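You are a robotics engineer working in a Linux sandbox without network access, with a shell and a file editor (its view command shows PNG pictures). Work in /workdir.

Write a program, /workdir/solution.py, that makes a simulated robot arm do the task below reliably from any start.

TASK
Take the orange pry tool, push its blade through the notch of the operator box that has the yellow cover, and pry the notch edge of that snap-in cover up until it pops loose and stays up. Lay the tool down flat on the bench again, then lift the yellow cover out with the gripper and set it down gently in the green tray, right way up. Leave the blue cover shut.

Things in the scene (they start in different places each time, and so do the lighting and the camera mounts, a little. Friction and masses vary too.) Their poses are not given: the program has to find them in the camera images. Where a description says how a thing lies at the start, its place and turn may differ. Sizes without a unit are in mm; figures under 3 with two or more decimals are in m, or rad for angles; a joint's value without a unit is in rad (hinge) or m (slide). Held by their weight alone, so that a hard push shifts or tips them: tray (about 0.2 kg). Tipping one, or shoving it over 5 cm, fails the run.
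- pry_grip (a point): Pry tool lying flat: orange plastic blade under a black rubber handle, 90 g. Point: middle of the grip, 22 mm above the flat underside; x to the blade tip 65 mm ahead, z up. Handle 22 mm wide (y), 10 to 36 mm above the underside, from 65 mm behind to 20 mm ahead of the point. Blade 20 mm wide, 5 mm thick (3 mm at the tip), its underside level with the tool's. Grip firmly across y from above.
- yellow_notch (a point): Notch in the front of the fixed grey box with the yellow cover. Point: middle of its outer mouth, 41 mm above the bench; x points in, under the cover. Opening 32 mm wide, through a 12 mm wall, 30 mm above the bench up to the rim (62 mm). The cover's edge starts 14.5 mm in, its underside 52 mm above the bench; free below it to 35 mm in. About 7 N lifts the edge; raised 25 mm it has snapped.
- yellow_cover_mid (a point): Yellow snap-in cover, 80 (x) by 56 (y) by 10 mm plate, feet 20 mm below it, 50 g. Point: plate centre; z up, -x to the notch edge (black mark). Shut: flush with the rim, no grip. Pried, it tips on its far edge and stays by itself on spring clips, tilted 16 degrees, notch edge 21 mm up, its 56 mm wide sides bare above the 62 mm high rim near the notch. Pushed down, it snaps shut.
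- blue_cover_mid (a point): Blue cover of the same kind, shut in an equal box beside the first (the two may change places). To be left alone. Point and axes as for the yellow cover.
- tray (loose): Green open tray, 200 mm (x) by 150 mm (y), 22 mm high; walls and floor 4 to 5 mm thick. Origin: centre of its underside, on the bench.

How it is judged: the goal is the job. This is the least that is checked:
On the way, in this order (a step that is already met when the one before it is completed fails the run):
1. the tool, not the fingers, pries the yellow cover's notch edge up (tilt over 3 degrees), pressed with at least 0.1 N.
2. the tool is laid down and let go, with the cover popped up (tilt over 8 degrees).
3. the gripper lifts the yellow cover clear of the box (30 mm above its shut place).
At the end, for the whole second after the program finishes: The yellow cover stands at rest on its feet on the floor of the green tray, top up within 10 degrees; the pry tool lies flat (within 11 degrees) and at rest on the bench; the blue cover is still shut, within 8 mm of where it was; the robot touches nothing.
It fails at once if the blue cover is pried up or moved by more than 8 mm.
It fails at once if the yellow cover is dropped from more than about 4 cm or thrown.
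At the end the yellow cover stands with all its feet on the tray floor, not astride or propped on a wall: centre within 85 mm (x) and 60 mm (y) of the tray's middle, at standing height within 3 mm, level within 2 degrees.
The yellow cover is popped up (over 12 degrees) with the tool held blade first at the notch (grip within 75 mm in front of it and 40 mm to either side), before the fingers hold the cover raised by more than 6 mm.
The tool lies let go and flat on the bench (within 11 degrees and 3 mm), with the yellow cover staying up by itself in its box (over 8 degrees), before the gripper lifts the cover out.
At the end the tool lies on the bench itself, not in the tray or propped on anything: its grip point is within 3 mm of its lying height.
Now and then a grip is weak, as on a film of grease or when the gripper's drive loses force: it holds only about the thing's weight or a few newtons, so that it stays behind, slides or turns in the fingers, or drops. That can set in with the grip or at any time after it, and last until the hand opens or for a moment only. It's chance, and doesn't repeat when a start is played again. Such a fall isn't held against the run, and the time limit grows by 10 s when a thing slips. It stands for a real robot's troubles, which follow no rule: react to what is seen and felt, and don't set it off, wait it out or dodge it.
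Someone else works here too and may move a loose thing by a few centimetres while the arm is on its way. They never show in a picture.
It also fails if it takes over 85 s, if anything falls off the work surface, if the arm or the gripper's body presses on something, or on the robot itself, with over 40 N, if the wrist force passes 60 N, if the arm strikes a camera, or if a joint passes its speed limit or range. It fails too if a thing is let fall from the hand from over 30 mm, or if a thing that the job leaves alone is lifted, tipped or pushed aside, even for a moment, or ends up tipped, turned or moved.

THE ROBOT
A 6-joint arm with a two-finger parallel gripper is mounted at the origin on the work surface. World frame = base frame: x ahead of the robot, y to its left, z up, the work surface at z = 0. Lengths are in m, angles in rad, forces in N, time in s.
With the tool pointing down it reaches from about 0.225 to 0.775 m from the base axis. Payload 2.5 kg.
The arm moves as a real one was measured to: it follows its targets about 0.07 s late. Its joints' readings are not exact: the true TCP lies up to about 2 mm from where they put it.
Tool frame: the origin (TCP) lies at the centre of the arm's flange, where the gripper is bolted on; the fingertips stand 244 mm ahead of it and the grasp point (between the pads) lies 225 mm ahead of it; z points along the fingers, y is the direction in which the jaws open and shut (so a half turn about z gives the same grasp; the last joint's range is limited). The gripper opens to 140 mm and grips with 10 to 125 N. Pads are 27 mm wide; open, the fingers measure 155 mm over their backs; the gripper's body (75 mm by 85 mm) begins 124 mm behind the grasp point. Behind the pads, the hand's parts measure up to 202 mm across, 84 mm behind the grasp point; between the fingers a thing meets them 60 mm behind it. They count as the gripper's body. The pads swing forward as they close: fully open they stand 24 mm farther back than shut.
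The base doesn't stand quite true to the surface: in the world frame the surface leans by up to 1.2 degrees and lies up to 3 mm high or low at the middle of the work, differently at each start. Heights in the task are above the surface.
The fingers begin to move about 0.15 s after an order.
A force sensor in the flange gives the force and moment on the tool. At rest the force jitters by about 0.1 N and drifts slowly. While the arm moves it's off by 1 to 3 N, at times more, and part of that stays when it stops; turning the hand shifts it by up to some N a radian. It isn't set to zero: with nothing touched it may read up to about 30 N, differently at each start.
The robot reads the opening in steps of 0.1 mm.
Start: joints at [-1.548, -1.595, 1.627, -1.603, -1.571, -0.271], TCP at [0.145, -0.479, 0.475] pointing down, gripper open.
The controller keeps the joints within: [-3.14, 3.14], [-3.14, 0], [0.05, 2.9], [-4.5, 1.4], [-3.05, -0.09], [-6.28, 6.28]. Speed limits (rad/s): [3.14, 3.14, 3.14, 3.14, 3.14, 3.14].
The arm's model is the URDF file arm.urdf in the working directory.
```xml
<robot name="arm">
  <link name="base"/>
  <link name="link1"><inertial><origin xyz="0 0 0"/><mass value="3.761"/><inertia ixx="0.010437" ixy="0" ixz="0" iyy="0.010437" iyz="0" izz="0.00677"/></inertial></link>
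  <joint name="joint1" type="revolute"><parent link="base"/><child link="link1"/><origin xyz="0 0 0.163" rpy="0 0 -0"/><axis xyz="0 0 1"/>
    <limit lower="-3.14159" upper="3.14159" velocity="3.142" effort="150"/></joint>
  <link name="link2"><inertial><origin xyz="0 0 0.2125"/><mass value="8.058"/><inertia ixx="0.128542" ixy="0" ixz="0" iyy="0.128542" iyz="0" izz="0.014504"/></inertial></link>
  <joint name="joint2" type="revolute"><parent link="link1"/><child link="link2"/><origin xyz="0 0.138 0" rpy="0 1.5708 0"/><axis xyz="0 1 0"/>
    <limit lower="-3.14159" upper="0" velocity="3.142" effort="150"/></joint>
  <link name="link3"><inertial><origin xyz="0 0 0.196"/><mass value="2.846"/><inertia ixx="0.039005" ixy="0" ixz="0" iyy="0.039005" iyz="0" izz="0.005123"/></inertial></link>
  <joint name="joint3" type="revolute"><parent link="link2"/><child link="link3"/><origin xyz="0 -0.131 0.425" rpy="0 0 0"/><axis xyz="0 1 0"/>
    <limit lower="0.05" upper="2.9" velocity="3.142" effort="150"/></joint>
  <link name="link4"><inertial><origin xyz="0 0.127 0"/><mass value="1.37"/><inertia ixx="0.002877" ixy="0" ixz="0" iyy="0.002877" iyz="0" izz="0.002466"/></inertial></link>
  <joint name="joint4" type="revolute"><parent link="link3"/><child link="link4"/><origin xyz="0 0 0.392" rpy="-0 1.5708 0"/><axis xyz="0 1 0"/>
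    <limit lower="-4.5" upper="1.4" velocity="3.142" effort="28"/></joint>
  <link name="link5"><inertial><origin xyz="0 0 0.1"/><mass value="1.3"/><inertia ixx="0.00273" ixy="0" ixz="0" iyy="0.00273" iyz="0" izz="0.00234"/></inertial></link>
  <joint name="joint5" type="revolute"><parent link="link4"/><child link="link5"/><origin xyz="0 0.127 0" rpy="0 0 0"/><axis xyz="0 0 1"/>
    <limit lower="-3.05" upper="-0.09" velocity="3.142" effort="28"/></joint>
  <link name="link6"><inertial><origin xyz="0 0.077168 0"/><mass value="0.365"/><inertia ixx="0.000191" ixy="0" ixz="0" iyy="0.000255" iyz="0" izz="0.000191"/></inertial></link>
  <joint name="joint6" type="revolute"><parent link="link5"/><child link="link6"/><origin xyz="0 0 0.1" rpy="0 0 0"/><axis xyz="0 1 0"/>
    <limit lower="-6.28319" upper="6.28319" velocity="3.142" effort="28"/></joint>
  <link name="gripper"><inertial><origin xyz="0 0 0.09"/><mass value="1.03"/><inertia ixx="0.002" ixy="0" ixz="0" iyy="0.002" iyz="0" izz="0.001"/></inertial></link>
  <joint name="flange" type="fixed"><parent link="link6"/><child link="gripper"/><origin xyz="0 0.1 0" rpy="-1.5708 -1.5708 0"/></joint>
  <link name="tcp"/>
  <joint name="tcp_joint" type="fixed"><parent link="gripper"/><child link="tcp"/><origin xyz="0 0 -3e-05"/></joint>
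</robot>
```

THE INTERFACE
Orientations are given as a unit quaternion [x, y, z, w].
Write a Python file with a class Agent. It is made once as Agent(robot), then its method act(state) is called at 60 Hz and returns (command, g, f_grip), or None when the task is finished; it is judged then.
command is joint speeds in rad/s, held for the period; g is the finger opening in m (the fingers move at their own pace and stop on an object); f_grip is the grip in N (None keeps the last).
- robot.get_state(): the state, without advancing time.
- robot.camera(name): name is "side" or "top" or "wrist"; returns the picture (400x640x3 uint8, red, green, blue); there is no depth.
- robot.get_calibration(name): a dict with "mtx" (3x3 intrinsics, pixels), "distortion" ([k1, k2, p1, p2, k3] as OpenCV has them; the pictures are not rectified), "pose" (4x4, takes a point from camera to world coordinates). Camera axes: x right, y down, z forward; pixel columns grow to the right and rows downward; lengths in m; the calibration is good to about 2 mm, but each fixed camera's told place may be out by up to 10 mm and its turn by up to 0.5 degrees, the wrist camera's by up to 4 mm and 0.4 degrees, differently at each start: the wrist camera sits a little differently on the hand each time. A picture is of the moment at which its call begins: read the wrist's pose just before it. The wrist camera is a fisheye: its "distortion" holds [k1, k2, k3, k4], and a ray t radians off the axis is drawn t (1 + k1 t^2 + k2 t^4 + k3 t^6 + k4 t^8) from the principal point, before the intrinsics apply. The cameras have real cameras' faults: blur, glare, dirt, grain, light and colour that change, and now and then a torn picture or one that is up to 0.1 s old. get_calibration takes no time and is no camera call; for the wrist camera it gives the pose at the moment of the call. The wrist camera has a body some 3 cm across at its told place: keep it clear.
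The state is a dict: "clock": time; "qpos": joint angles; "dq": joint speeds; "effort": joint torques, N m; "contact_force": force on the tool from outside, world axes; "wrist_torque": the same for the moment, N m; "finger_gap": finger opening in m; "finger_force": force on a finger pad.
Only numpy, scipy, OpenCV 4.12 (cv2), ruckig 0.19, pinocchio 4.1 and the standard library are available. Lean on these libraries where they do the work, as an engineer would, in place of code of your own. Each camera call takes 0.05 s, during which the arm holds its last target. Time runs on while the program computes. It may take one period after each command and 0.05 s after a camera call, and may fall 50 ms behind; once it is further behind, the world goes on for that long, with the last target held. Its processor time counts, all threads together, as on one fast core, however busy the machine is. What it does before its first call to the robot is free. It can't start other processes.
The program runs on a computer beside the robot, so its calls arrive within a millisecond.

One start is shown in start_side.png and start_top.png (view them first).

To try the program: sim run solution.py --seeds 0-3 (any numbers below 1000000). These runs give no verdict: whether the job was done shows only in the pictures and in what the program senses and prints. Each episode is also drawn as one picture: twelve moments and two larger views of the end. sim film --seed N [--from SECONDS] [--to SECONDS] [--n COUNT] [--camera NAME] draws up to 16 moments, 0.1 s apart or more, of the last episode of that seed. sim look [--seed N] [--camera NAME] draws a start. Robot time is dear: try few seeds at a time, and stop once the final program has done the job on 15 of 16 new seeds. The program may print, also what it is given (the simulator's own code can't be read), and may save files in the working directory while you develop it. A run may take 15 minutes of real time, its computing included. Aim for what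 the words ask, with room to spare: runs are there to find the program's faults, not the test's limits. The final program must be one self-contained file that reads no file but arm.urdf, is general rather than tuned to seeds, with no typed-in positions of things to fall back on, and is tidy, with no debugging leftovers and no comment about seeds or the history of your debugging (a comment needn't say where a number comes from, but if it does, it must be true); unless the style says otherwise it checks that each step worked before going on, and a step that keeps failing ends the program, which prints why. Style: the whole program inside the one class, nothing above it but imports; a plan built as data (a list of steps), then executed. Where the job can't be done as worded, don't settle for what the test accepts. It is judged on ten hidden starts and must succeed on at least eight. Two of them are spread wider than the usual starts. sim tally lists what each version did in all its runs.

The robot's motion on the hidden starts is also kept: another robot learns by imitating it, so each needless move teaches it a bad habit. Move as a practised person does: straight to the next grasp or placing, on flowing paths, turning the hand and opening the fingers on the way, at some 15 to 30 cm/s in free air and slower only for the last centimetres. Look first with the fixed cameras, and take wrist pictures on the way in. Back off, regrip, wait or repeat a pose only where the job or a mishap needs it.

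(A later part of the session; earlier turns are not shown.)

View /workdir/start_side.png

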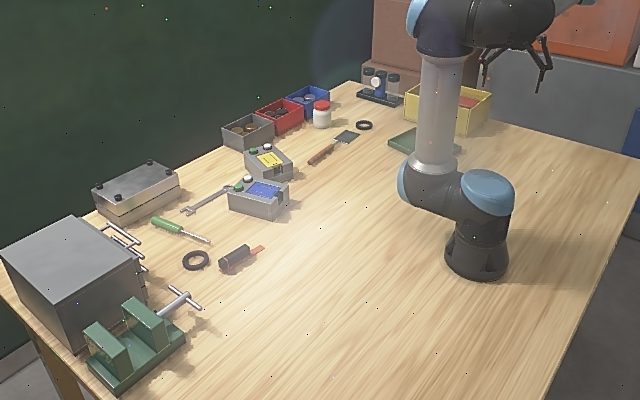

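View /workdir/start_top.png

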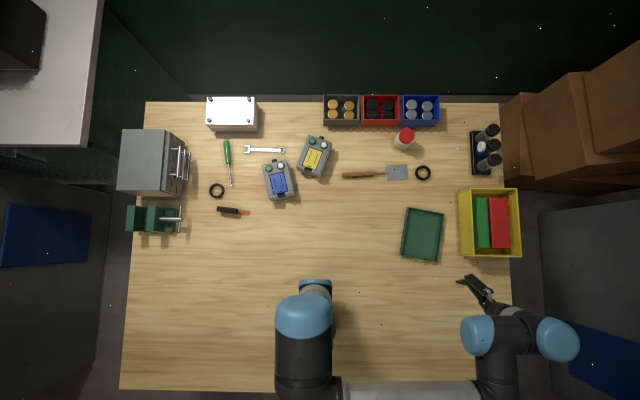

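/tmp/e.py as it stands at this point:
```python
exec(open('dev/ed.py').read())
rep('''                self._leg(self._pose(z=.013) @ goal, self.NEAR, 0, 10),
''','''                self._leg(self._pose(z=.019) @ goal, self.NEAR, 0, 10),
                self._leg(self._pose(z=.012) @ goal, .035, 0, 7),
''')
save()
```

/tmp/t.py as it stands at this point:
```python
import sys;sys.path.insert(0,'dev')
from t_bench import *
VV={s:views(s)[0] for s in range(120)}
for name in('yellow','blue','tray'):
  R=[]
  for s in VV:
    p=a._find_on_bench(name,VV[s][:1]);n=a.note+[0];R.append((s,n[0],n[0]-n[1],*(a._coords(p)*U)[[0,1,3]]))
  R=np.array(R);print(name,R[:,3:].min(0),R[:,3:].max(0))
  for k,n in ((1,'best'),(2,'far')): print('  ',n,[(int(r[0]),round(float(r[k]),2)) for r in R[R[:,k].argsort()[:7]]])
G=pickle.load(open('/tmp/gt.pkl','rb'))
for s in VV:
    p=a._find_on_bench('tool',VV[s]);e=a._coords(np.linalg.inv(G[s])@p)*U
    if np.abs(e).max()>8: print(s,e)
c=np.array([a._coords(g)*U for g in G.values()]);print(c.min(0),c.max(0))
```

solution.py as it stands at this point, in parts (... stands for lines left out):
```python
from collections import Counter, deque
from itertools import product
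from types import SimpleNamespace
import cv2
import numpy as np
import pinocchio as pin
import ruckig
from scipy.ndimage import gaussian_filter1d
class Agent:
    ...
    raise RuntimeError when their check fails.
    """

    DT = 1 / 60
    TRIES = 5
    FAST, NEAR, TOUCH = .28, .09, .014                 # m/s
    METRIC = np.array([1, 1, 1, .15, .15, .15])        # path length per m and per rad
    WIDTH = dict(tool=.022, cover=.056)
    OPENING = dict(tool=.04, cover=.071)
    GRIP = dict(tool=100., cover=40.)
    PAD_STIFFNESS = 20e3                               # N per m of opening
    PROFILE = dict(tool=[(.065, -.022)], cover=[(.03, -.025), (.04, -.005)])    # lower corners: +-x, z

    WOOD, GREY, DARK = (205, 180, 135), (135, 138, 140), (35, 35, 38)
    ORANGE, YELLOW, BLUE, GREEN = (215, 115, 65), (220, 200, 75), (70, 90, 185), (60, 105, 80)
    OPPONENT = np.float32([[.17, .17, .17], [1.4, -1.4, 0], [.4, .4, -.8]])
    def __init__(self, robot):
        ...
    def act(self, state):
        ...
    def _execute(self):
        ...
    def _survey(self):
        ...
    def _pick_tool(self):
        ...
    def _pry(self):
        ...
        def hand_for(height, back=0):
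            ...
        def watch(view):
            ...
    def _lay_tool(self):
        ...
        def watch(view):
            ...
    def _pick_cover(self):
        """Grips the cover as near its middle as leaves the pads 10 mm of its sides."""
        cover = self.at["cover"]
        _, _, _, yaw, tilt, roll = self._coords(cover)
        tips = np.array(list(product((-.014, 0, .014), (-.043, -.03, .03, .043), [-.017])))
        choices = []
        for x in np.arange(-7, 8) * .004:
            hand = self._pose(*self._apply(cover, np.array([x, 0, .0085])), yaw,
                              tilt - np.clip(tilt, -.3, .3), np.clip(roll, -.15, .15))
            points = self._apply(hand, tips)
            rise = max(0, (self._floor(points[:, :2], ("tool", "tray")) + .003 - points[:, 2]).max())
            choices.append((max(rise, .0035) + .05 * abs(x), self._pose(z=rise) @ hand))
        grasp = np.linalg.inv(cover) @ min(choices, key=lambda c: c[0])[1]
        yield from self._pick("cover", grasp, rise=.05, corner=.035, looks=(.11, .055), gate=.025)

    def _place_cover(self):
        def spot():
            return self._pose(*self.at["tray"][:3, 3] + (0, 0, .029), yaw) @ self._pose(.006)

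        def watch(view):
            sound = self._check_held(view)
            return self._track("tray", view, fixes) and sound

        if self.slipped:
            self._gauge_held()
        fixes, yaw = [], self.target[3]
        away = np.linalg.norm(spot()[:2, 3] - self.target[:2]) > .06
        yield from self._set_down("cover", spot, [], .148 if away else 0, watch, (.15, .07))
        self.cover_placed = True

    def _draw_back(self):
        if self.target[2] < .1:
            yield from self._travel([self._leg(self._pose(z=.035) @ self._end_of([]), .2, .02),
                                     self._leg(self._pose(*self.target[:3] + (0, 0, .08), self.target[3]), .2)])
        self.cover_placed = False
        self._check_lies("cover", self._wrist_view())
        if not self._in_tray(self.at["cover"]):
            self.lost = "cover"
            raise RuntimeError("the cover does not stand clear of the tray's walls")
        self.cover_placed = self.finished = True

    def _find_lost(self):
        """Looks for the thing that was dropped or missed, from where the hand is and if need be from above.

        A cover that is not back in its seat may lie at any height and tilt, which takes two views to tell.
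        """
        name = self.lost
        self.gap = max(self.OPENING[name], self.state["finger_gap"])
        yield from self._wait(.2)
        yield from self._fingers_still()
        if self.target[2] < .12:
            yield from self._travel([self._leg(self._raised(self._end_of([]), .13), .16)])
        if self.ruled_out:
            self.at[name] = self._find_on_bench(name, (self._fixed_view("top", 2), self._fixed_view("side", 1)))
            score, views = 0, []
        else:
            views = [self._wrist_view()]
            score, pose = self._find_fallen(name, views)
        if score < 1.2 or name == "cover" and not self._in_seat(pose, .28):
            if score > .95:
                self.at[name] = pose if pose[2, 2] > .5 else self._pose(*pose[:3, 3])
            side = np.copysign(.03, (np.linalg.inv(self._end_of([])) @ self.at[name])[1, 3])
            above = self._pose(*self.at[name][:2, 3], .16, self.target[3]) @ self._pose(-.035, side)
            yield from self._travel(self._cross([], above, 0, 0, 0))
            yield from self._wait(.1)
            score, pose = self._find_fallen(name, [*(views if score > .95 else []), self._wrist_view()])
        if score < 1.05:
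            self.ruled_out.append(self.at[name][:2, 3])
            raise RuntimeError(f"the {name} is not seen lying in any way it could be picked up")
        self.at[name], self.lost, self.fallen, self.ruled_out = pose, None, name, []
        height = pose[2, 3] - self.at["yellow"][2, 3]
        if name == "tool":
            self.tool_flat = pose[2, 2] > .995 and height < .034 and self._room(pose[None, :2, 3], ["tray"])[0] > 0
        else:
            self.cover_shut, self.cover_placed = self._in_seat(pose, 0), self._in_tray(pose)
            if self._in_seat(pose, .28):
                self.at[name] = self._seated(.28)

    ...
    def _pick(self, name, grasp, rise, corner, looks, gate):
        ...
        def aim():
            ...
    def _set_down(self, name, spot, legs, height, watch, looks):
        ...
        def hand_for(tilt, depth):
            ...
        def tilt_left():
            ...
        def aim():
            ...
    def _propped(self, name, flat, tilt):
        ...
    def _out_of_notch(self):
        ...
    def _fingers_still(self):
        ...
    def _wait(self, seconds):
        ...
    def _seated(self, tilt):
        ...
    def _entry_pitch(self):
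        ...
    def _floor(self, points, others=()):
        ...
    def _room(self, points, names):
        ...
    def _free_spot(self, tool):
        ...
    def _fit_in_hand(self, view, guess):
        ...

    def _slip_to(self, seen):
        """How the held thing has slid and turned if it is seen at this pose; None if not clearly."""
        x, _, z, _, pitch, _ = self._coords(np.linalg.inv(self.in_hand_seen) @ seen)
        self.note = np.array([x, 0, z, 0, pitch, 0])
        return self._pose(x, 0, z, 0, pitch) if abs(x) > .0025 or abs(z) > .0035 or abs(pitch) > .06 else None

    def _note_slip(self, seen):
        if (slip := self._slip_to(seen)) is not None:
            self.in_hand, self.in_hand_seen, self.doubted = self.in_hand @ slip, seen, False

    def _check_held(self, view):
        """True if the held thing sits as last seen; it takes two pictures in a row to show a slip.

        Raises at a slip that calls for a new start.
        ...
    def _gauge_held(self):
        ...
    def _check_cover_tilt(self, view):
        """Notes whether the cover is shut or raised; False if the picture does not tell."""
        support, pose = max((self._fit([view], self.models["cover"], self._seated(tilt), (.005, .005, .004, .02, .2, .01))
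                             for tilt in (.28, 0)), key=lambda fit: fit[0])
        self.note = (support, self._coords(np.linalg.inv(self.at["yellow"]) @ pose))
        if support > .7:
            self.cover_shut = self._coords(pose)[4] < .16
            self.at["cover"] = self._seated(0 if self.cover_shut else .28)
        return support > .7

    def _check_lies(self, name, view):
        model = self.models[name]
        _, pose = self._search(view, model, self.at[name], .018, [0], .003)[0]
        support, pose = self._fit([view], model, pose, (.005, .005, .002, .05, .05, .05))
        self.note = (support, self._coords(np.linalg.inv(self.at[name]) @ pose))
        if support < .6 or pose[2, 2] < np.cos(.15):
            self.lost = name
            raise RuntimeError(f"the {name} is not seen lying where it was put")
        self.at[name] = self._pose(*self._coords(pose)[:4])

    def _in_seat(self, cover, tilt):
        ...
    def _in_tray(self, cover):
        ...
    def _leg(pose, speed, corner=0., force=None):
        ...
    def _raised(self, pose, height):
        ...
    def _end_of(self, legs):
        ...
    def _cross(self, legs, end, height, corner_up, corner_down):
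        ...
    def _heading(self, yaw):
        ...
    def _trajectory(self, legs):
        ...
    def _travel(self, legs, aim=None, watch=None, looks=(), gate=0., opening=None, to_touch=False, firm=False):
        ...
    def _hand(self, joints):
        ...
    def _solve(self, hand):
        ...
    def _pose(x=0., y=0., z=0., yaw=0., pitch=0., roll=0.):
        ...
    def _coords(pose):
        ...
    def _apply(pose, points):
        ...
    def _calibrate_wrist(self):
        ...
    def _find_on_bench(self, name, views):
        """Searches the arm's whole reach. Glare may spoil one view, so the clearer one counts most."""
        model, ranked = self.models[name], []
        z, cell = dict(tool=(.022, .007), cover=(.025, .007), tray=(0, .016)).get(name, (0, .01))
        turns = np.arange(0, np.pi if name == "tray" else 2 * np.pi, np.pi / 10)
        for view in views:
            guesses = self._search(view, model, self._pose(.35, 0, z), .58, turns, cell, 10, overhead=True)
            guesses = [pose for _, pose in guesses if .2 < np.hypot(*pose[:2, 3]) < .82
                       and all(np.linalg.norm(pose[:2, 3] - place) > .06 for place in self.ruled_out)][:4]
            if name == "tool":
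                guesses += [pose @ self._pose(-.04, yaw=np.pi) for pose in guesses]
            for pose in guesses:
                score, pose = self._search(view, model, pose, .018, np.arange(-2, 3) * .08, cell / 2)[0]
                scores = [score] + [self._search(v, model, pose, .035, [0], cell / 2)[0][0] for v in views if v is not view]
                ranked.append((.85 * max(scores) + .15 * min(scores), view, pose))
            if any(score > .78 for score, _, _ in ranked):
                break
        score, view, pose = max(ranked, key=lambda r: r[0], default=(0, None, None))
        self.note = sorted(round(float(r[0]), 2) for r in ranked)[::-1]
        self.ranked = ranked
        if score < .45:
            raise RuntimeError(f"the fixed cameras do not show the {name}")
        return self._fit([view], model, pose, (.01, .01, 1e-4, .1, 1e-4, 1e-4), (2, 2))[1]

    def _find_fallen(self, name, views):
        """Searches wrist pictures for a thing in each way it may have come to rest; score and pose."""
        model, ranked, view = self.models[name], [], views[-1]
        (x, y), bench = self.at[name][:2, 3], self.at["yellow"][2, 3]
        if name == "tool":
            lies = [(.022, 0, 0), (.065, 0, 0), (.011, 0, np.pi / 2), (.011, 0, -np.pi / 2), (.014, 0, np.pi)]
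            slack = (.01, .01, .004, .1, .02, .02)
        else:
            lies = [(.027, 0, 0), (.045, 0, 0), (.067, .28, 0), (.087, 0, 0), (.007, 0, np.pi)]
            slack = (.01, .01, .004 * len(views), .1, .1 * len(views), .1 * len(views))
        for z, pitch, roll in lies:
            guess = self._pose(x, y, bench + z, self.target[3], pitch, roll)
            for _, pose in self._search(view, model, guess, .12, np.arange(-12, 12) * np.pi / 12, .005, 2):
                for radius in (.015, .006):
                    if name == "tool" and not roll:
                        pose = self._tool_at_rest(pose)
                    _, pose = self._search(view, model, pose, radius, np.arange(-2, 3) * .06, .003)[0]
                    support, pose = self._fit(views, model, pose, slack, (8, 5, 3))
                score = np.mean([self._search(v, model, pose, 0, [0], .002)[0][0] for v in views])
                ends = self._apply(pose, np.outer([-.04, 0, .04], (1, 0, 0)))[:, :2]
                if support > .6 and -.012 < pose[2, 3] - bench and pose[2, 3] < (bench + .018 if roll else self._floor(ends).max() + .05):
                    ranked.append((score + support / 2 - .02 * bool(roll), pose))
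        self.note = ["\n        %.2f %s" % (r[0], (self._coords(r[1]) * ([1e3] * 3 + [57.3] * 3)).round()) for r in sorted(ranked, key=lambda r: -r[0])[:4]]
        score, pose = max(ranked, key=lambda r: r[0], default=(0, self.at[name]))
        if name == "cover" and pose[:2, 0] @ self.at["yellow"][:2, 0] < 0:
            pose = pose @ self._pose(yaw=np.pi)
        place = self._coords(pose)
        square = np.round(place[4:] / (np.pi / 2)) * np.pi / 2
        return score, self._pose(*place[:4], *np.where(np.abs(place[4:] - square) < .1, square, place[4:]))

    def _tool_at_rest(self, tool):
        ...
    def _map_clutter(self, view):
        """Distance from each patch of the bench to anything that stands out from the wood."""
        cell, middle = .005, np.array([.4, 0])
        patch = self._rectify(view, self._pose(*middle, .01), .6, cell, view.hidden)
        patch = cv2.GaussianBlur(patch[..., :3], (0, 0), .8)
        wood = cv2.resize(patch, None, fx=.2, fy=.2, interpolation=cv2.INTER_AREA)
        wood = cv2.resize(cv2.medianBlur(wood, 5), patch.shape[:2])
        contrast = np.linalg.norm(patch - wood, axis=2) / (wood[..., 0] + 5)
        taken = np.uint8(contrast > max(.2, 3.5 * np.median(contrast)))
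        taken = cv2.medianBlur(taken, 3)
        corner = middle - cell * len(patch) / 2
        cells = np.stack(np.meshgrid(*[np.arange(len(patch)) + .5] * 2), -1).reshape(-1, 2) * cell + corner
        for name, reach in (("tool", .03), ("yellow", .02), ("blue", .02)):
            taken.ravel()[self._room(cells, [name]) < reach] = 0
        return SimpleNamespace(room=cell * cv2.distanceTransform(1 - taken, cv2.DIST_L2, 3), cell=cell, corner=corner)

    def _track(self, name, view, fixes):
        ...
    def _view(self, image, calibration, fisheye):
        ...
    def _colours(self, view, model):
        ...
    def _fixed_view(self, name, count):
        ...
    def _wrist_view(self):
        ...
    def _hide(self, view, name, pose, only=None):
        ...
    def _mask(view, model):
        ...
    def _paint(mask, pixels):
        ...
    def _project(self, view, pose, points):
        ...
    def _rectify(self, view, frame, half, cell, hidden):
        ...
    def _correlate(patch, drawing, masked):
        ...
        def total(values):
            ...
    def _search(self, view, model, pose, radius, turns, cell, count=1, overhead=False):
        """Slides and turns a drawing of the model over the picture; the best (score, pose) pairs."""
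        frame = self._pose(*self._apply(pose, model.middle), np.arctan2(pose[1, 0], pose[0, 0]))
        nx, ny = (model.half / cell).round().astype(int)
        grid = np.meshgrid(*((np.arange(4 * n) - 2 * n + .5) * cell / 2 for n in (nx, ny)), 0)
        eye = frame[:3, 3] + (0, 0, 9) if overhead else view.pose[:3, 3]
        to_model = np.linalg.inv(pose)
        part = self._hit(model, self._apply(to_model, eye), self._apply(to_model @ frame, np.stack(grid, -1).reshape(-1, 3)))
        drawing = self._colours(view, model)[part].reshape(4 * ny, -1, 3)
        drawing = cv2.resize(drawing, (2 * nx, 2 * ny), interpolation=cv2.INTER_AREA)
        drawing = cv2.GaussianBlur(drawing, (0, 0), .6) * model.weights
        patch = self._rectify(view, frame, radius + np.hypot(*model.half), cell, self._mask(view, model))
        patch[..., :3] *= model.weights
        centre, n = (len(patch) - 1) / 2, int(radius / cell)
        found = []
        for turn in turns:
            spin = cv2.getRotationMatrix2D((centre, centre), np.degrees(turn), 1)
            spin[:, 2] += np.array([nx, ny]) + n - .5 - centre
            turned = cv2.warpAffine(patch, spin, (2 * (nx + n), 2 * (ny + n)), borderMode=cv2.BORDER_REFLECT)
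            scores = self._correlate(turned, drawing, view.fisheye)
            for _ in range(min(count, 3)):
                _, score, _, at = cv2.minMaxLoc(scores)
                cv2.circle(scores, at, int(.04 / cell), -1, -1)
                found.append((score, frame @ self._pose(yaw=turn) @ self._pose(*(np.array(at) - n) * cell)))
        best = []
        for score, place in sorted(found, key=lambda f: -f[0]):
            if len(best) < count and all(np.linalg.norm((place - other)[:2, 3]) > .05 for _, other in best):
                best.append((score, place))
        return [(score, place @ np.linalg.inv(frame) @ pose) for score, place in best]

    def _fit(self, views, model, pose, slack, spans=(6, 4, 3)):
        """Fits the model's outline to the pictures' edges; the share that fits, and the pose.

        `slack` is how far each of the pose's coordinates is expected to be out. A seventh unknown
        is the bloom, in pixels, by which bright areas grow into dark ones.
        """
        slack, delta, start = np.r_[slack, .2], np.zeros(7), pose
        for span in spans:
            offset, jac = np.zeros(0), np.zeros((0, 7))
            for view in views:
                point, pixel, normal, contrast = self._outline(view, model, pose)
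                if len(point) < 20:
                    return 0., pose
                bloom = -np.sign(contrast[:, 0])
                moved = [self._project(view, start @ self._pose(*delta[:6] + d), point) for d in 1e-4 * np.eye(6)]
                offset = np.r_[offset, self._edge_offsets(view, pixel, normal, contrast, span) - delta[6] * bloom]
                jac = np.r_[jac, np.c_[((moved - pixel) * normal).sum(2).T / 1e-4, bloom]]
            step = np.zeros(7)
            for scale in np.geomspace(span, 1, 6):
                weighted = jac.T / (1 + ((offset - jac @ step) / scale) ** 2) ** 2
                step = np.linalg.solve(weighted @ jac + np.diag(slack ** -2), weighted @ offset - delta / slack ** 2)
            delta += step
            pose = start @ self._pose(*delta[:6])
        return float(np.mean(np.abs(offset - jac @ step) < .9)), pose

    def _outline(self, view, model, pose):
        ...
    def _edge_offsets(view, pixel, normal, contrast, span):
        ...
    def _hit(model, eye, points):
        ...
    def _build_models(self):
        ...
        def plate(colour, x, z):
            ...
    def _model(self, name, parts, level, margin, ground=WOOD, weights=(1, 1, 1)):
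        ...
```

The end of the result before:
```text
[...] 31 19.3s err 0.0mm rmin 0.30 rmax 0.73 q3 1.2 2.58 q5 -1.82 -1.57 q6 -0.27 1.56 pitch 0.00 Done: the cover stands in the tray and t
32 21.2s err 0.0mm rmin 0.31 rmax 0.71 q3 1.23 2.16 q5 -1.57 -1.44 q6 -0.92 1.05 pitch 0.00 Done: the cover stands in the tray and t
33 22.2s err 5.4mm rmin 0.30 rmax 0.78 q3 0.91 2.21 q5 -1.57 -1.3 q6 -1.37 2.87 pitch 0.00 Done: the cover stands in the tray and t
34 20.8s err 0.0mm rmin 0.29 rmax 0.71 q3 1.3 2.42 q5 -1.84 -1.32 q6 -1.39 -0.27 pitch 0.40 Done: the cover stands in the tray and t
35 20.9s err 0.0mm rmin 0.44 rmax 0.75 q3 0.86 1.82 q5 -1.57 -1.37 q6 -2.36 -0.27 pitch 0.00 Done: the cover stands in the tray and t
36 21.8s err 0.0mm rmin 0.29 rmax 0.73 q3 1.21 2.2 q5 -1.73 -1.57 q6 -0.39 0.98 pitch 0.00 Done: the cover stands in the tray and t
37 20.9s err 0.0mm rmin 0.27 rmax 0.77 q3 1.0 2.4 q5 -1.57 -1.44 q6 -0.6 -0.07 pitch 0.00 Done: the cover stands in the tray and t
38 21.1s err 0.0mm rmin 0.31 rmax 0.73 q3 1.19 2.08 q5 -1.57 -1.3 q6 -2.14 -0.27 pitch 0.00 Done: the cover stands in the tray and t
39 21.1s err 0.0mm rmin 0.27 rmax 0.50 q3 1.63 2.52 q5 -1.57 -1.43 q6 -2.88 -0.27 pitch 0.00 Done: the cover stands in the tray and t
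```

```bash
cd /workdir && cat > /tmp/e.py <<'E'
exec(open('dev/ed.py').read())
rep('''    WIDTH = dict(''','''    AREA_X, AREA_HALF = .35, .64                       # middle and half side of the square that is searched
    WIDTH = dict(''')
rep("self._search(view, model, self._pose(.35, 0, z), .58, turns, cell, 10, overhead=True)","self._search(view, model, self._pose(self.AREA_X, 0, z), self.AREA_HALF, turns, cell, 10, True)")
rep("cell, middle = .005, np.array([.4, 0])","cell, middle = .005, np.array([self.AREA_X, 0])")
rep("self._pose(*middle, .01), .6, cell","self._pose(*middle, .01), self.AREA_HALF, cell")
save()
E
python3 /tmp/e.py; python3 /tmp/t.py; cp solution.py dev/solution_notes.py; awk 'length>120{print FILENAME":"NR": "$0}' solution.py; grep -n "self.note\b\|self.ranked" solution.py
```

```text
yellow [ 401.4 -222.7  -40.4] [675.  218.9  34.6]
   best [(21, 0.75), (11, 0.78), (56, 0.79), (82, 0.79), (105, 0.8), (73, 0.8), (79, 0.8)]
   far [(56, 0.28), (74, 0.32), (69, 0.36), (86, 0.36), (75, 0.37), (96, 0.37), (38, 0.38)]
blue [ 392.1 -191.2  -30.2] [617.5 227.4  33.9]
   best [(82, 0.86), (98, 0.87), (0, 0.88), (11, 0.88), (20, 0.88), (39, 0.88), (15, 0.88)]
   far [(98, 0.16), (83, 0.17), (116, 0.17), (45, 0.18), (87, 0.18), (86, 0.18), (68, 0.19)]
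tray [ 334.3 -476.6   -8.9] [ 601.1 -186.   172.6]
   best [(39, 0.71), (15, 0.74), (11, 0.81), (53, 0.82), (82, 0.82), (30, 0.83), (84, 0.84)]
   far [(15, 0.17), (39, 0.22), (30, 0.24), (11, 0.27), (56, 0.28), (60, 0.28), (43, 0.28)]
48 [ 10.3 -29.2  -0.    2.9   0.   -0. ]
82 [  0.5 -14.7  -0.   -1.7   0.    0. ]
[ 279.6  170.8   22.  -179.6   -0.    -0. ] [586.9 463.2  22.  179.1   0.    0. ]
solution.py:457:         support, pose = max((self._fit([view], self.models["cover"], self._seated(tilt), (.005, .005, .004, .02, .2, .01))
solution.py:482:         corners = self._apply(np.linalg.inv(self.at["tray"]) @ cover, np.array(list(product((-.04, .04), (-.028, .028), [0]))))
solution.py:694:                 scores = [score] + [self._search(v, model, pose, .035, [0], cell / 2)[0][0] for v in views if v is not view]
solution.py:725:                 if support > .6 and -.012 < pose[2, 3] - bench and pose[2, 3] < (bench + .018 if roll else self._floor(ends).max() + .05):
solution.py:727:         self.note = ["\n        %.2f %s" % (r[0], (self._coords(r[1]) * ([1e3] * 3 + [57.3] * 3)).round()) for r in sorted(ranked, key=lambda r: -r[0])[:4]]
solution.py:801:         return SimpleNamespace(image=image, gain=gain, mtx=np.array(calibration["mtx"]), pose=np.array(calibration["pose"]),
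solution.py:897:         part = self._hit(model, self._apply(to_model, eye), self._apply(to_model @ frame, np.stack(grid, -1).reshape(-1, 3)))
415:        self.note = np.array([x, 0, z, 0, pitch, 0])
430:        self.note = (support, self.note)
453:        self.note = (score, seen)
459:        self.note = (support, self._coords(np.linalg.inv(self.at["yellow"]) @ pose))
469:        self.note = (support, self._coords(np.linalg.inv(self.at[name]) @ pose))
699:        self.note = sorted(round(float(r[0]), 2) for r in ranked)[::-1]
700:        self.ranked = ranked
727:        self.note = ["\n        %.2f %s" % (r[0], (self._coords(r[1]) * ([1e3] * 3 + [57.3] * 3)).round()) for r in sorted(ranked, key=lambda r: -r[0])[:4]]
779:        self.note = (score, support, self._coords(pose))
```

```bash
cd /workdir && cat > /tmp/e.py <<'E'
exec(open('dev/ed.py').read())
import re
s=re.sub(r'^ +self\.(note|ranked) = .*\n','',s,flags=re.M)
rep('''        support, pose = max((self._fit([view], self.models["cover"], self._seated(tilt), (.005, .005, .004, .02, .2, .01))
                             for tilt in (.28, 0)), key=lambda fit: fit[0])
''','''        slack = (.005, .005, .004, .02, .2, .01)
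        fits = [self._fit([view], self.models["cover"], self._seated(tilt), slack) for tilt in (self.POPPED, 0)]
        support, pose = max(fits, key=lambda fit: fit[0])
''')
s=s.replace("_seated(.28)","_seated(self.POPPED)").replace("_in_seat(pose, .28)","_in_seat(pose, self.POPPED)").replace("0 if self.cover_shut else .28)","0 if self.cover_shut else self.POPPED)").replace("(.067, .28, 0)","(.067, self.POPPED, 0)")
rep('''    WIDTH = dict(''','''    POPPED = .28                                       # the pried cover's tilt, rad
    WIDTH = dict(''')
rep('''        corners = self._apply(np.linalg.inv(self.at["tray"]) @ cover, np.array(list(product((-.04, .04), (-.028, .028), [0]))))
''','''        corners = np.array(list(product((-.04, .04), (-.028, .028), [0])))
        corners = self._apply(np.linalg.inv(self.at["tray"]) @ cover, corners)
''')
rep('''                scores = [score] + [self._search(v, model, pose, .035, [0], cell / 2)[0][0] for v in views if v is not view]
''','''                scores = [score if other is view else self._search(other, model, pose, .035, [0], cell / 2)[0][0]
                          for other in views]
''')
rep('''                if support > .6 and -.012 < pose[2, 3] - bench and pose[2, 3] < (bench + .018 if roll else self._floor(ends).max() + .05):
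''','''                highest = bench + .018 if roll else self._floor(ends).max() + .05
                if support > .6 and bench - .012 < pose[2, 3] < highest:
''')
rep('''        return SimpleNamespace(image=image, gain=gain, mtx=np.array(calibration["mtx"]), pose=np.array(calibration["pose"]),
                               distortion=np.array(calibration["distortion"], float), fisheye=fisheye,
                               hidden=np.zeros(image.shape[:2], np.uint8), masks={}, hand=None)
''','''        camera = {key: np.array(calibration[key], float) for key in ("mtx", "distortion", "pose")}
        return SimpleNamespace(image=image, gain=gain, fisheye=fisheye, **camera,
                               hidden=np.zeros(image.shape[:2], np.uint8), masks={}, hand=None)
''')
rep('''        part = self._hit(model, self._apply(to_model, eye), self._apply(to_model @ frame, np.stack(grid, -1).reshape(-1, 3)))
''','''        points = self._apply(to_model @ frame, np.stack(grid, -1).reshape(-1, 3))
        part = self._hit(model, self._apply(to_model, eye), points)
''')
rep('''        """Slides and turns a drawing of the model over the picture; the best (score, pose) pairs."""''','''        """Slides and turns a drawing of the model over the picture; the best (score, pose) pairs.

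        The drawing shows the model as the camera sees it at `pose`, or from above if `overhead`.
        """''')
rep('''        """Grips the cover as near its middle as leaves the pads 10 mm of its sides."""''','''        """Grips the cover as near its middle as the fingertips can reach 10 mm down its sides."""''')
rep('''    def _note_slip(self, seen):
''','''    def _note_slip(self, seen):
        """Takes on the held thing's newly seen pose if it has clearly moved."""
''')
rep('''    def _place_cover(self):
''','''    def _place_cover(self):
        """Carries the cover to the middle of the tray, which it follows with the wrist camera."""
''')
rep('''    def _draw_back(self):
''','''    def _draw_back(self):
        """Lifts the hand clear and takes a last look at the cover in the tray."""
''')
rep('''    def _check_lies(self, name, view):
''','''    def _check_lies(self, name, view):
        """Raises unless the thing just let go is seen lying level where it was put."""
''')
rep('''        A cover that is not back in its seat may lie at any height and tilt, which takes two views to tell.
''','''        A cover that is not back in its seat may lie at any height and tilt, which takes two views to tell.
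        Once a place has been searched in vain, the fixed cameras have to suggest another.
''')
rep("self._pose(self.AREA_X, 0, z), self.AREA_HALF, turns, cell, 10, True)","middle, self.AREA_HALF, turns, cell, count=10, overhead=True)")
rep('''        for view in views:
            guesses =''','''        middle = self._pose(self.AREA_X, 0, z)
        for view in views:
            guesses =''')
save()
E
python3 /tmp/e.py; awk 'length>120{print FILENAME":"NR": "$0}' solution.py; python3 -m pyflakes solution.py 2>&1 | head; grep -n "\.28\b" solution.py; sed -n 1,345p solution.py
```

```text
23:    FAST, NEAR, TOUCH = .28, .09, .014                 # m/s
26:    POPPED = .28                                       # the pried cover's tilt, rad
from collections import Counter, deque
from itertools import product
from types import SimpleNamespace

import cv2
import numpy as np
import pinocchio as pin
import ruckig
from scipy.ndimage import gaussian_filter1d


class Agent:
    """Pries the yellow cover up with the tool, lays the tool down and puts the cover in the tray.

    Poses are 4x4 matrices in m. The hand's frame sits at the grasp point, with x towards the
    wrist camera, y along the jaws' travel and z up the fingers. A box's frame sits on the bench
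    below the mouth of its notch. Steps are generators that yield once per control period and
    raise RuntimeError when their check fails.
    """

    DT = 1 / 60
    TRIES = 5
    FAST, NEAR, TOUCH = .28, .09, .014                 # m/s
    METRIC = np.array([1, 1, 1, .15, .15, .15])        # path length per m and per rad
    AREA_X, AREA_HALF = .35, .64                       # middle and half side of the square that is searched
    POPPED = .28                                       # the pried cover's tilt, rad
    WIDTH = dict(tool=.022, cover=.056)
    OPENING = dict(tool=.04, cover=.071)
    GRIP = dict(tool=100., cover=40.)
    PAD_STIFFNESS = 20e3                               # N per m of opening
    PROFILE = dict(tool=[(.065, -.022)], cover=[(.03, -.025), (.04, -.005)])    # lower corners: +-x, z

    WOOD, GREY, DARK = (205, 180, 135), (135, 138, 140), (35, 35, 38)
    ORANGE, YELLOW, BLUE, GREEN = (215, 115, 65), (220, 200, 75), (70, 90, 185), (60, 105, 80)
    OPPONENT = np.float32([[.17, .17, .17], [1.4, -1.4, 0], [.4, .4, -.8]])

    def __init__(self, robot):
        cv2.setNumThreads(1)
        self.robot = robot
        self.arm = pin.buildModelFromUrdf("arm.urdf")
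        self.arm_data = self.arm.createData()
        self.tcp_id = self.arm.getFrameId("tcp")
        self.tcp_in_hand = self._pose(z=.225, roll=np.pi)
        self.models = self._build_models()

        self.state = self.joints = self.target = self.mount = None
        self.forces = deque(maxlen=12)
        self.gap, self.grip = .14, self.GRIP["tool"]
        self.at, self.clutter, self.tool_home = {}, None, None
        self.held, self.in_hand, self.in_hand_seen = None, None, None
        self.slipped, self.doubted = False, False
        self.lost, self.fallen, self.ruled_out = None, None, []
        self.cover_shut, self.tool_flat, self.cover_placed, self.finished = True, True, False, False

        self.plan = [SimpleNamespace(name=name, run=run, due=due) for name, run, due in (
            ("find the things", self._survey, lambda: not self.at),
            ("look for what is missing", self._find_lost, lambda: self.lost),
            ("pick up the tool", self._pick_tool,
             lambda: not self.held and (self.cover_shut or not self.tool_flat)),
            ("pry the cover up", self._pry, lambda: self.held == "tool" and self.cover_shut and not self.slipped),
            ("lay the tool down", self._lay_tool, lambda: self.held == "tool"),
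            ("pick up the cover", self._pick_cover, lambda: not self.held and not self.cover_placed),
            ("set the cover in the tray", self._place_cover, lambda: self.held == "cover"),
            ("draw back and check", self._draw_back, lambda: not self.finished))]
        self.runner = self._execute()

    def act(self, state):
        self.state = state
        hand = self._hand(state["qpos"])
        if self.joints is None:
            self.joints, self.target = np.array(state["qpos"]), self._coords(hand)
        self.forces.append(hand[:3, :3].T @ state["contact_force"])
        if next(self.runner, "end") == "end":
            return None
        speeds = (self._solve(self._pose(*self.target)) - self.joints) / self.DT
        speeds /= max(1, np.abs(speeds).max() / 2.5)
        self.joints = self.joints + speeds * self.DT
        return speeds, self.gap, self.grip

    def _execute(self):
        """Runs the first step of the plan that is due, until none is or one keeps failing."""
        tries, reason = Counter(), None
        while step := next((s for s in self.plan if s.due()), None):
            tries[step.name] += 1
            if tries[step.name] > self.TRIES:
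                print(f"Giving up: {self.TRIES} tries to {step.name} were not enough; last, {reason}.")
                return
            if overturned := [name for name, pose in self.at.items() if pose[2, 2] < .5]:
                print(f"Giving up: the {overturned[0]} has fallen over, and this program cannot right it.")
                return
            try:
                yield from step.run()
            except RuntimeError as trouble:
                reason = trouble
                print(f"Could not {step.name}: {reason}.")
        print("Done: the cover stands in the tray and the tool lies on the bench.")

    # ------------------------------------------------------------------ steps

    def _survey(self):
        """Finds everything with the fixed cameras and calibrates the wrist camera on the pads."""
        yield
        self._calibrate_wrist()
        top, side = self._fixed_view("top", 2), self._fixed_view("side", 1)
        self.at = {name: self._find_on_bench(name, views) for name, views in (
            ("tool", (top, side)), ("yellow", (top,)), ("blue", (top,)), ("tray", (top,)))}
        self.at["cover"], self.tool_home = self._seated(0), self.at["tool"]
        self.clutter = self._map_clutter(top)

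    def _pick_tool(self):
        """Grips the handle; for a steep entry the hand leans back, so that it has to tip less later."""
        tilt = self._coords(self.at["tool"])[4]
        pitch = np.clip(tilt - max(0, self._entry_pitch() - .3), -.5, .5)
        grasp = self._pose(z=.009, pitch=pitch - tilt)
        yield from self._pick("tool", grasp, rise=.135, corner=.08, looks=(.16, .095, .052), gate=.028)
        self.tool_flat = False

    def _pry(self):
        """Carries the tool to the notch, slides the blade under the cover's edge and raises it."""
        pitch = self._entry_pitch()
        low, high = .0395 - .009 * np.tan(pitch), .072 - .005 * np.tan(pitch)

        def hand_for(height, back=0):
            tip = self.at["yellow"] @ self._pose(.027, 0, height, 0, pitch) @ self._pose(-back)
            return tip @ np.linalg.inv(self.in_hand @ self._pose(.065, 0, -.022))

        def watch(view):
            sound = self._check_held(view)
            return self._track("yellow", view, fixes) and sound

        fixes = []
        legs = [*self._cross(self._out_of_notch(), hand_for(low, .07), .128, .03, .05),
                self._leg(hand_for(low, .062), .16, .025),
                self._leg(hand_for(low, .035), .11, .005),
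                self._leg(hand_for(low), .06, .005, 10),
                self._leg(hand_for(high), .045, 0, 25)]
        try:
            yield from self._travel(legs, lambda: hand_for(high), watch,
                                    looks=high - low + np.array([.19, .115, .068]), gate=high - low + .033, firm=True)
            yield from self._wait(.05)
            self._check_cover_tilt(self._wrist_view())
            if self.cover_shut:
                raise RuntimeError("the cover did not come up")
        except RuntimeError:
            self.slipped = True
            raise

    def _lay_tool(self):
        """Draws the blade out of the notch and lays the tool on the nearest free patch of bench."""
        legs = self._out_of_notch()
        if self.slipped:
            if legs:
                yield from self._travel(legs)
                self._check_cover_tilt(self._wrist_view())
            self._gauge_held()
            legs = []
        tool = self._end_of(legs) @ self.in_hand
        spot = self._free_spot(tool)
        swept = np.linspace(tool[:2, 3], spot[:2, 3], 20)[:, None] + np.outer([-.065, -.03, 0, .03], tool[:2, 0])
        blocked = self._room(swept.reshape(-1, 2), ("yellow", "blue")).min() < .025

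        def watch(view):
            if not self.cover_shut and self._check_cover_tilt(view) and self.cover_shut:
                raise RuntimeError("the cover fell shut again")
            return self._check_held(view)

        yield from self._set_down("tool", lambda: spot, legs, .128 if blocked else 0, watch, (.085,))
        self.tool_flat = True

    def _pick_cover(self):
        """Grips the cover as near its middle as the fingertips can reach 10 mm down its sides."""
        cover = self.at["cover"]
        _, _, _, yaw, tilt, roll = self._coords(cover)
        tips = np.array(list(product((-.014, 0, .014), (-.043, -.03, .03, .043), [-.017])))
        choices = []
        for x in np.arange(-7, 8) * .004:
            hand = self._pose(*self._apply(cover, np.array([x, 0, .0085])), yaw,
                              tilt - np.clip(tilt, -.3, .3), np.clip(roll, -.15, .15))
            points = self._apply(hand, tips)
            rise = max(0, (self._floor(points[:, :2], ("tool", "tray")) + .003 - points[:, 2]).max())
            choices.append((max(rise, .0035) + .05 * abs(x), self._pose(z=rise) @ hand))
        grasp = np.linalg.inv(cover) @ min(choices, key=lambda c: c[0])[1]
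        yield from self._pick("cover", grasp, rise=.05, corner=.035, looks=(.11, .055), gate=.025)

    def _place_cover(self):
        """Carries the cover to the middle of the tray, which it follows with the wrist camera."""
        def spot():
            return self._pose(*self.at["tray"][:3, 3] + (0, 0, .029), yaw) @ self._pose(.006)

        def watch(view):
            sound = self._check_held(view)
            return self._track("tray", view, fixes) and sound

        if self.slipped:
            self._gauge_held()
        fixes, yaw = [], self.target[3]
        away = np.linalg.norm(spot()[:2, 3] - self.target[:2]) > .06
        yield from self._set_down("cover", spot, [], .148 if away else 0, watch, (.15, .07))
        self.cover_placed = True

    def _draw_back(self):
        """Lifts the hand clear and takes a last look at the cover in the tray."""
        if self.target[2] < .1:
            yield from self._travel([self._leg(self._pose(z=.035) @ self._end_of([]), .2, .02),
                                     self._leg(self._pose(*self.target[:3] + (0, 0, .08), self.target[3]), .2)])
        self.cover_placed = False
        self._check_lies("cover", self._wrist_view())
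        if not self._in_tray(self.at["cover"]):
            self.lost = "cover"
            raise RuntimeError("the cover does not stand clear of the tray's walls")
        self.cover_placed = self.finished = True

    def _find_lost(self):
        """Looks for the thing that was dropped or missed, from where the hand is and if need be from above.

        A cover that is not back in its seat may lie at any height and tilt, which takes two views to tell.
        Once a place has been searched in vain, the fixed cameras have to suggest another.
        """
        name = self.lost
        self.gap = max(self.OPENING[name], self.state["finger_gap"])
        yield from self._wait(.2)
        yield from self._fingers_still()
        if self.target[2] < .12:
            yield from self._travel([self._leg(self._raised(self._end_of([]), .13), .16)])
        if self.ruled_out:
            self.at[name] = self._find_on_bench(name, (self._fixed_view("top", 2), self._fixed_view("side", 1)))
            score, views = 0, []
        else:
            views = [self._wrist_view()]
            score, pose = self._find_fallen(name, views)
        if score < 1.2 or name == "cover" and not self._in_seat(pose, self.POPPED):
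            if score > .95:
                self.at[name] = pose if pose[2, 2] > .5 else self._pose(*pose[:3, 3])
            side = np.copysign(.03, (np.linalg.inv(self._end_of([])) @ self.at[name])[1, 3])
            above = self._pose(*self.at[name][:2, 3], .16, self.target[3]) @ self._pose(-.035, side)
            yield from self._travel(self._cross([], above, 0, 0, 0))
            yield from self._wait(.1)
            score, pose = self._find_fallen(name, [*(views if score > .95 else []), self._wrist_view()])
        if score < 1.05:
            self.ruled_out.append(self.at[name][:2, 3])
            raise RuntimeError(f"the {name} is not seen lying in any way it could be picked up")
        self.at[name], self.lost, self.fallen, self.ruled_out = pose, None, name, []
        height = pose[2, 3] - self.at["yellow"][2, 3]
        if name == "tool":
            self.tool_flat = pose[2, 2] > .995 and height < .034 and self._room(pose[None, :2, 3], ["tray"])[0] > 0
        else:
            self.cover_shut, self.cover_placed = self._in_seat(pose, 0), self._in_tray(pose)
            if self._in_seat(pose, self.POPPED):
                self.at[name] = self._seated(self.POPPED)

    # ------------------------------------------------------------------ handling

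    def _pick(self, name, grasp, rise, corner, looks, gate):
        """Comes down on a thing while following it with the wrist camera, and grips it."""
        def aim():
            return self.at[name] @ grasp

        fixes, goal = [], aim()
        height = .135 if np.linalg.norm(goal[:2, 3] - self.target[:2]) > .04 else 0
        rise = rise if height else np.clip(self.target[2] - goal[2, 3], .06, rise)
        legs = [*self._cross([], self._pose(z=rise) @ goal, height, .06, corner),
                self._leg(self._pose(z=gate) @ goal, .16, .005),
                self._leg(self._pose(z=.006) @ goal, .03 if self.fallen == name else .07, 0, 8),
                self._leg(goal, .03, 0, 6)]
        self.lost = name
        if (yield from self._travel(legs, aim, lambda view: self._track(name, view, fixes), looks, gate,
                                    opening=self.OPENING[name], to_touch=True)):
            if self.target[2] > aim()[2, 3] + .005:
                raise RuntimeError("the fingers met something on the way down")
            yield from self._travel([self._leg(self._pose(z=.003) @ self._end_of([]), self.NEAR)])
        self.gap, self.grip = 0, self.GRIP[name]
        yield from self._wait(.2)
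        yield from self._fingers_still()
        if not -.008 < self.state["finger_gap"] - self.WIDTH[name] < .003:
            raise RuntimeError(f"the fingers closed to {1000 * self.state['finger_gap']:.0f} mm")
        self.held, self.lost, self.slipped, self.doubted = name, None, False, False
        self.in_hand = np.linalg.inv(self._end_of([])) @ self.at[name]
        view = self._wrist_view()
        _, seen = self._search(view, self.models[name], view.hand @ self.in_hand, .03, [0], .002)[0]
        support, self.in_hand_seen = self._fit_in_hand(view, np.linalg.inv(view.hand) @ seen)
        if support > .7:
            self.in_hand = self.in_hand @ self._pose(self._coords(np.linalg.inv(self.in_hand) @ self.in_hand_seen)[0])
        else:
            self.in_hand_seen = self._fit_in_hand(view, self.in_hand)[1]

    def _set_down(self, name, spot, legs, height, watch, looks):
        """Carries the held thing to its spot, lowers it until it is felt to touch, and lets go.

        A thing that has turned too far in the fingers for the hand to level it touches down on one
        edge. The grip is then eased and the hand swings down about that edge until it lies flat.
        """
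        def hand_for(tilt, depth):
            return self._pose(z=-depth) @ self._propped(name, spot(), tilt) @ np.linalg.inv(self.in_hand)

        def tilt_left():
            pitch = -np.arctan2(-self.in_hand[2, 0], self.in_hand[0, 0])
            return np.clip(pitch, -.55, .35) - pitch

        def aim():
            return hand_for(tilt_left(), .008)

        goal = aim()
        height += max(0, goal[2, 3] - .04) * bool(height)
        above = self._raised(self._pose(z=.04) @ goal, self._end_of(legs)[2, 3] - .01)
        legs = [*self._cross(legs, above, height, .025, .05),
                self._leg(self._pose(z=.035) @ goal, .18, .005),
                self._leg(self._pose(z=.019) @ goal, self.NEAR, 0, 10),
                self._leg(self._pose(z=.012) @ goal, .035, 0, 7),
                self._leg(goal, self.TOUCH, 0, 3)]
        touched = yield from self._travel(legs, aim, watch, .008 + np.array(looks), .036, to_touch=True)
        if self.slipped or not touched or not self._check_held(self._wrist_view()):
            self._gauge_held()
            thing = self._end_of([]) @ self.in_hand
            tilt, depth = self._coords(thing)[4], .006 if touched else .012
            if abs(tilt) > .1:
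                self.gap = self.state["finger_gap"] + max(0, self.state["finger_force"] - 8) / self.PAD_STIFFNESS
                yield from self._wait(.25)
            swing = [self._pose(*hand_for(part * tilt, depth * (1 - part))[:3, 3], *self.target[3:])
                     for part in (.75, .5, .25, 0)]
            yield from self._travel([self._leg(hand, .025, .01, 8) for hand in swing], to_touch=True)
            self.at[name] = spot()
        else:
            self.at[name] = self._end_of([]) @ self.in_hand
        self.held, self.gap = None, self.WIDTH[name] + .014
        yield from self._wait(.2)
        yield from self._fingers_still()
        self._check_lies(name, self._wrist_view())

    def _propped(self, name, flat, tilt):
        """A thing's pose when tipped from lying flat about whichever edge is then lowest."""
        corners = np.array([(side * x, 0, z) for x, z in self.PROFILE[name] for side in (1, -1)])
        turned = self._apply(self._pose(pitch=tilt), corners)
        k = turned[:, 2].argmin()
        return flat @ self._pose(corners[k, 0] - turned[k, 0], 0, corners[0, 2] - turned[k, 2], 0, tilt)

    def _out_of_notch(self):
        """The leg that draws the blade back, if it is in the notch."""
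        hand, box = self._end_of([]), self.at["yellow"]
        x, y, z = self._apply(np.linalg.inv(box) @ hand @ self.in_hand, np.array([.065, 0, -.022]))
        if not (-.005 < x < .05 and abs(y) < .03 and z < .085):
            return []
        back = box[:3, :3] @ (-1, 0, np.tan(self._entry_pitch())) * (x + .02)
        return [self._leg(self._pose(*back) @ hand, .12, .02)]

    def _fingers_still(self):
```

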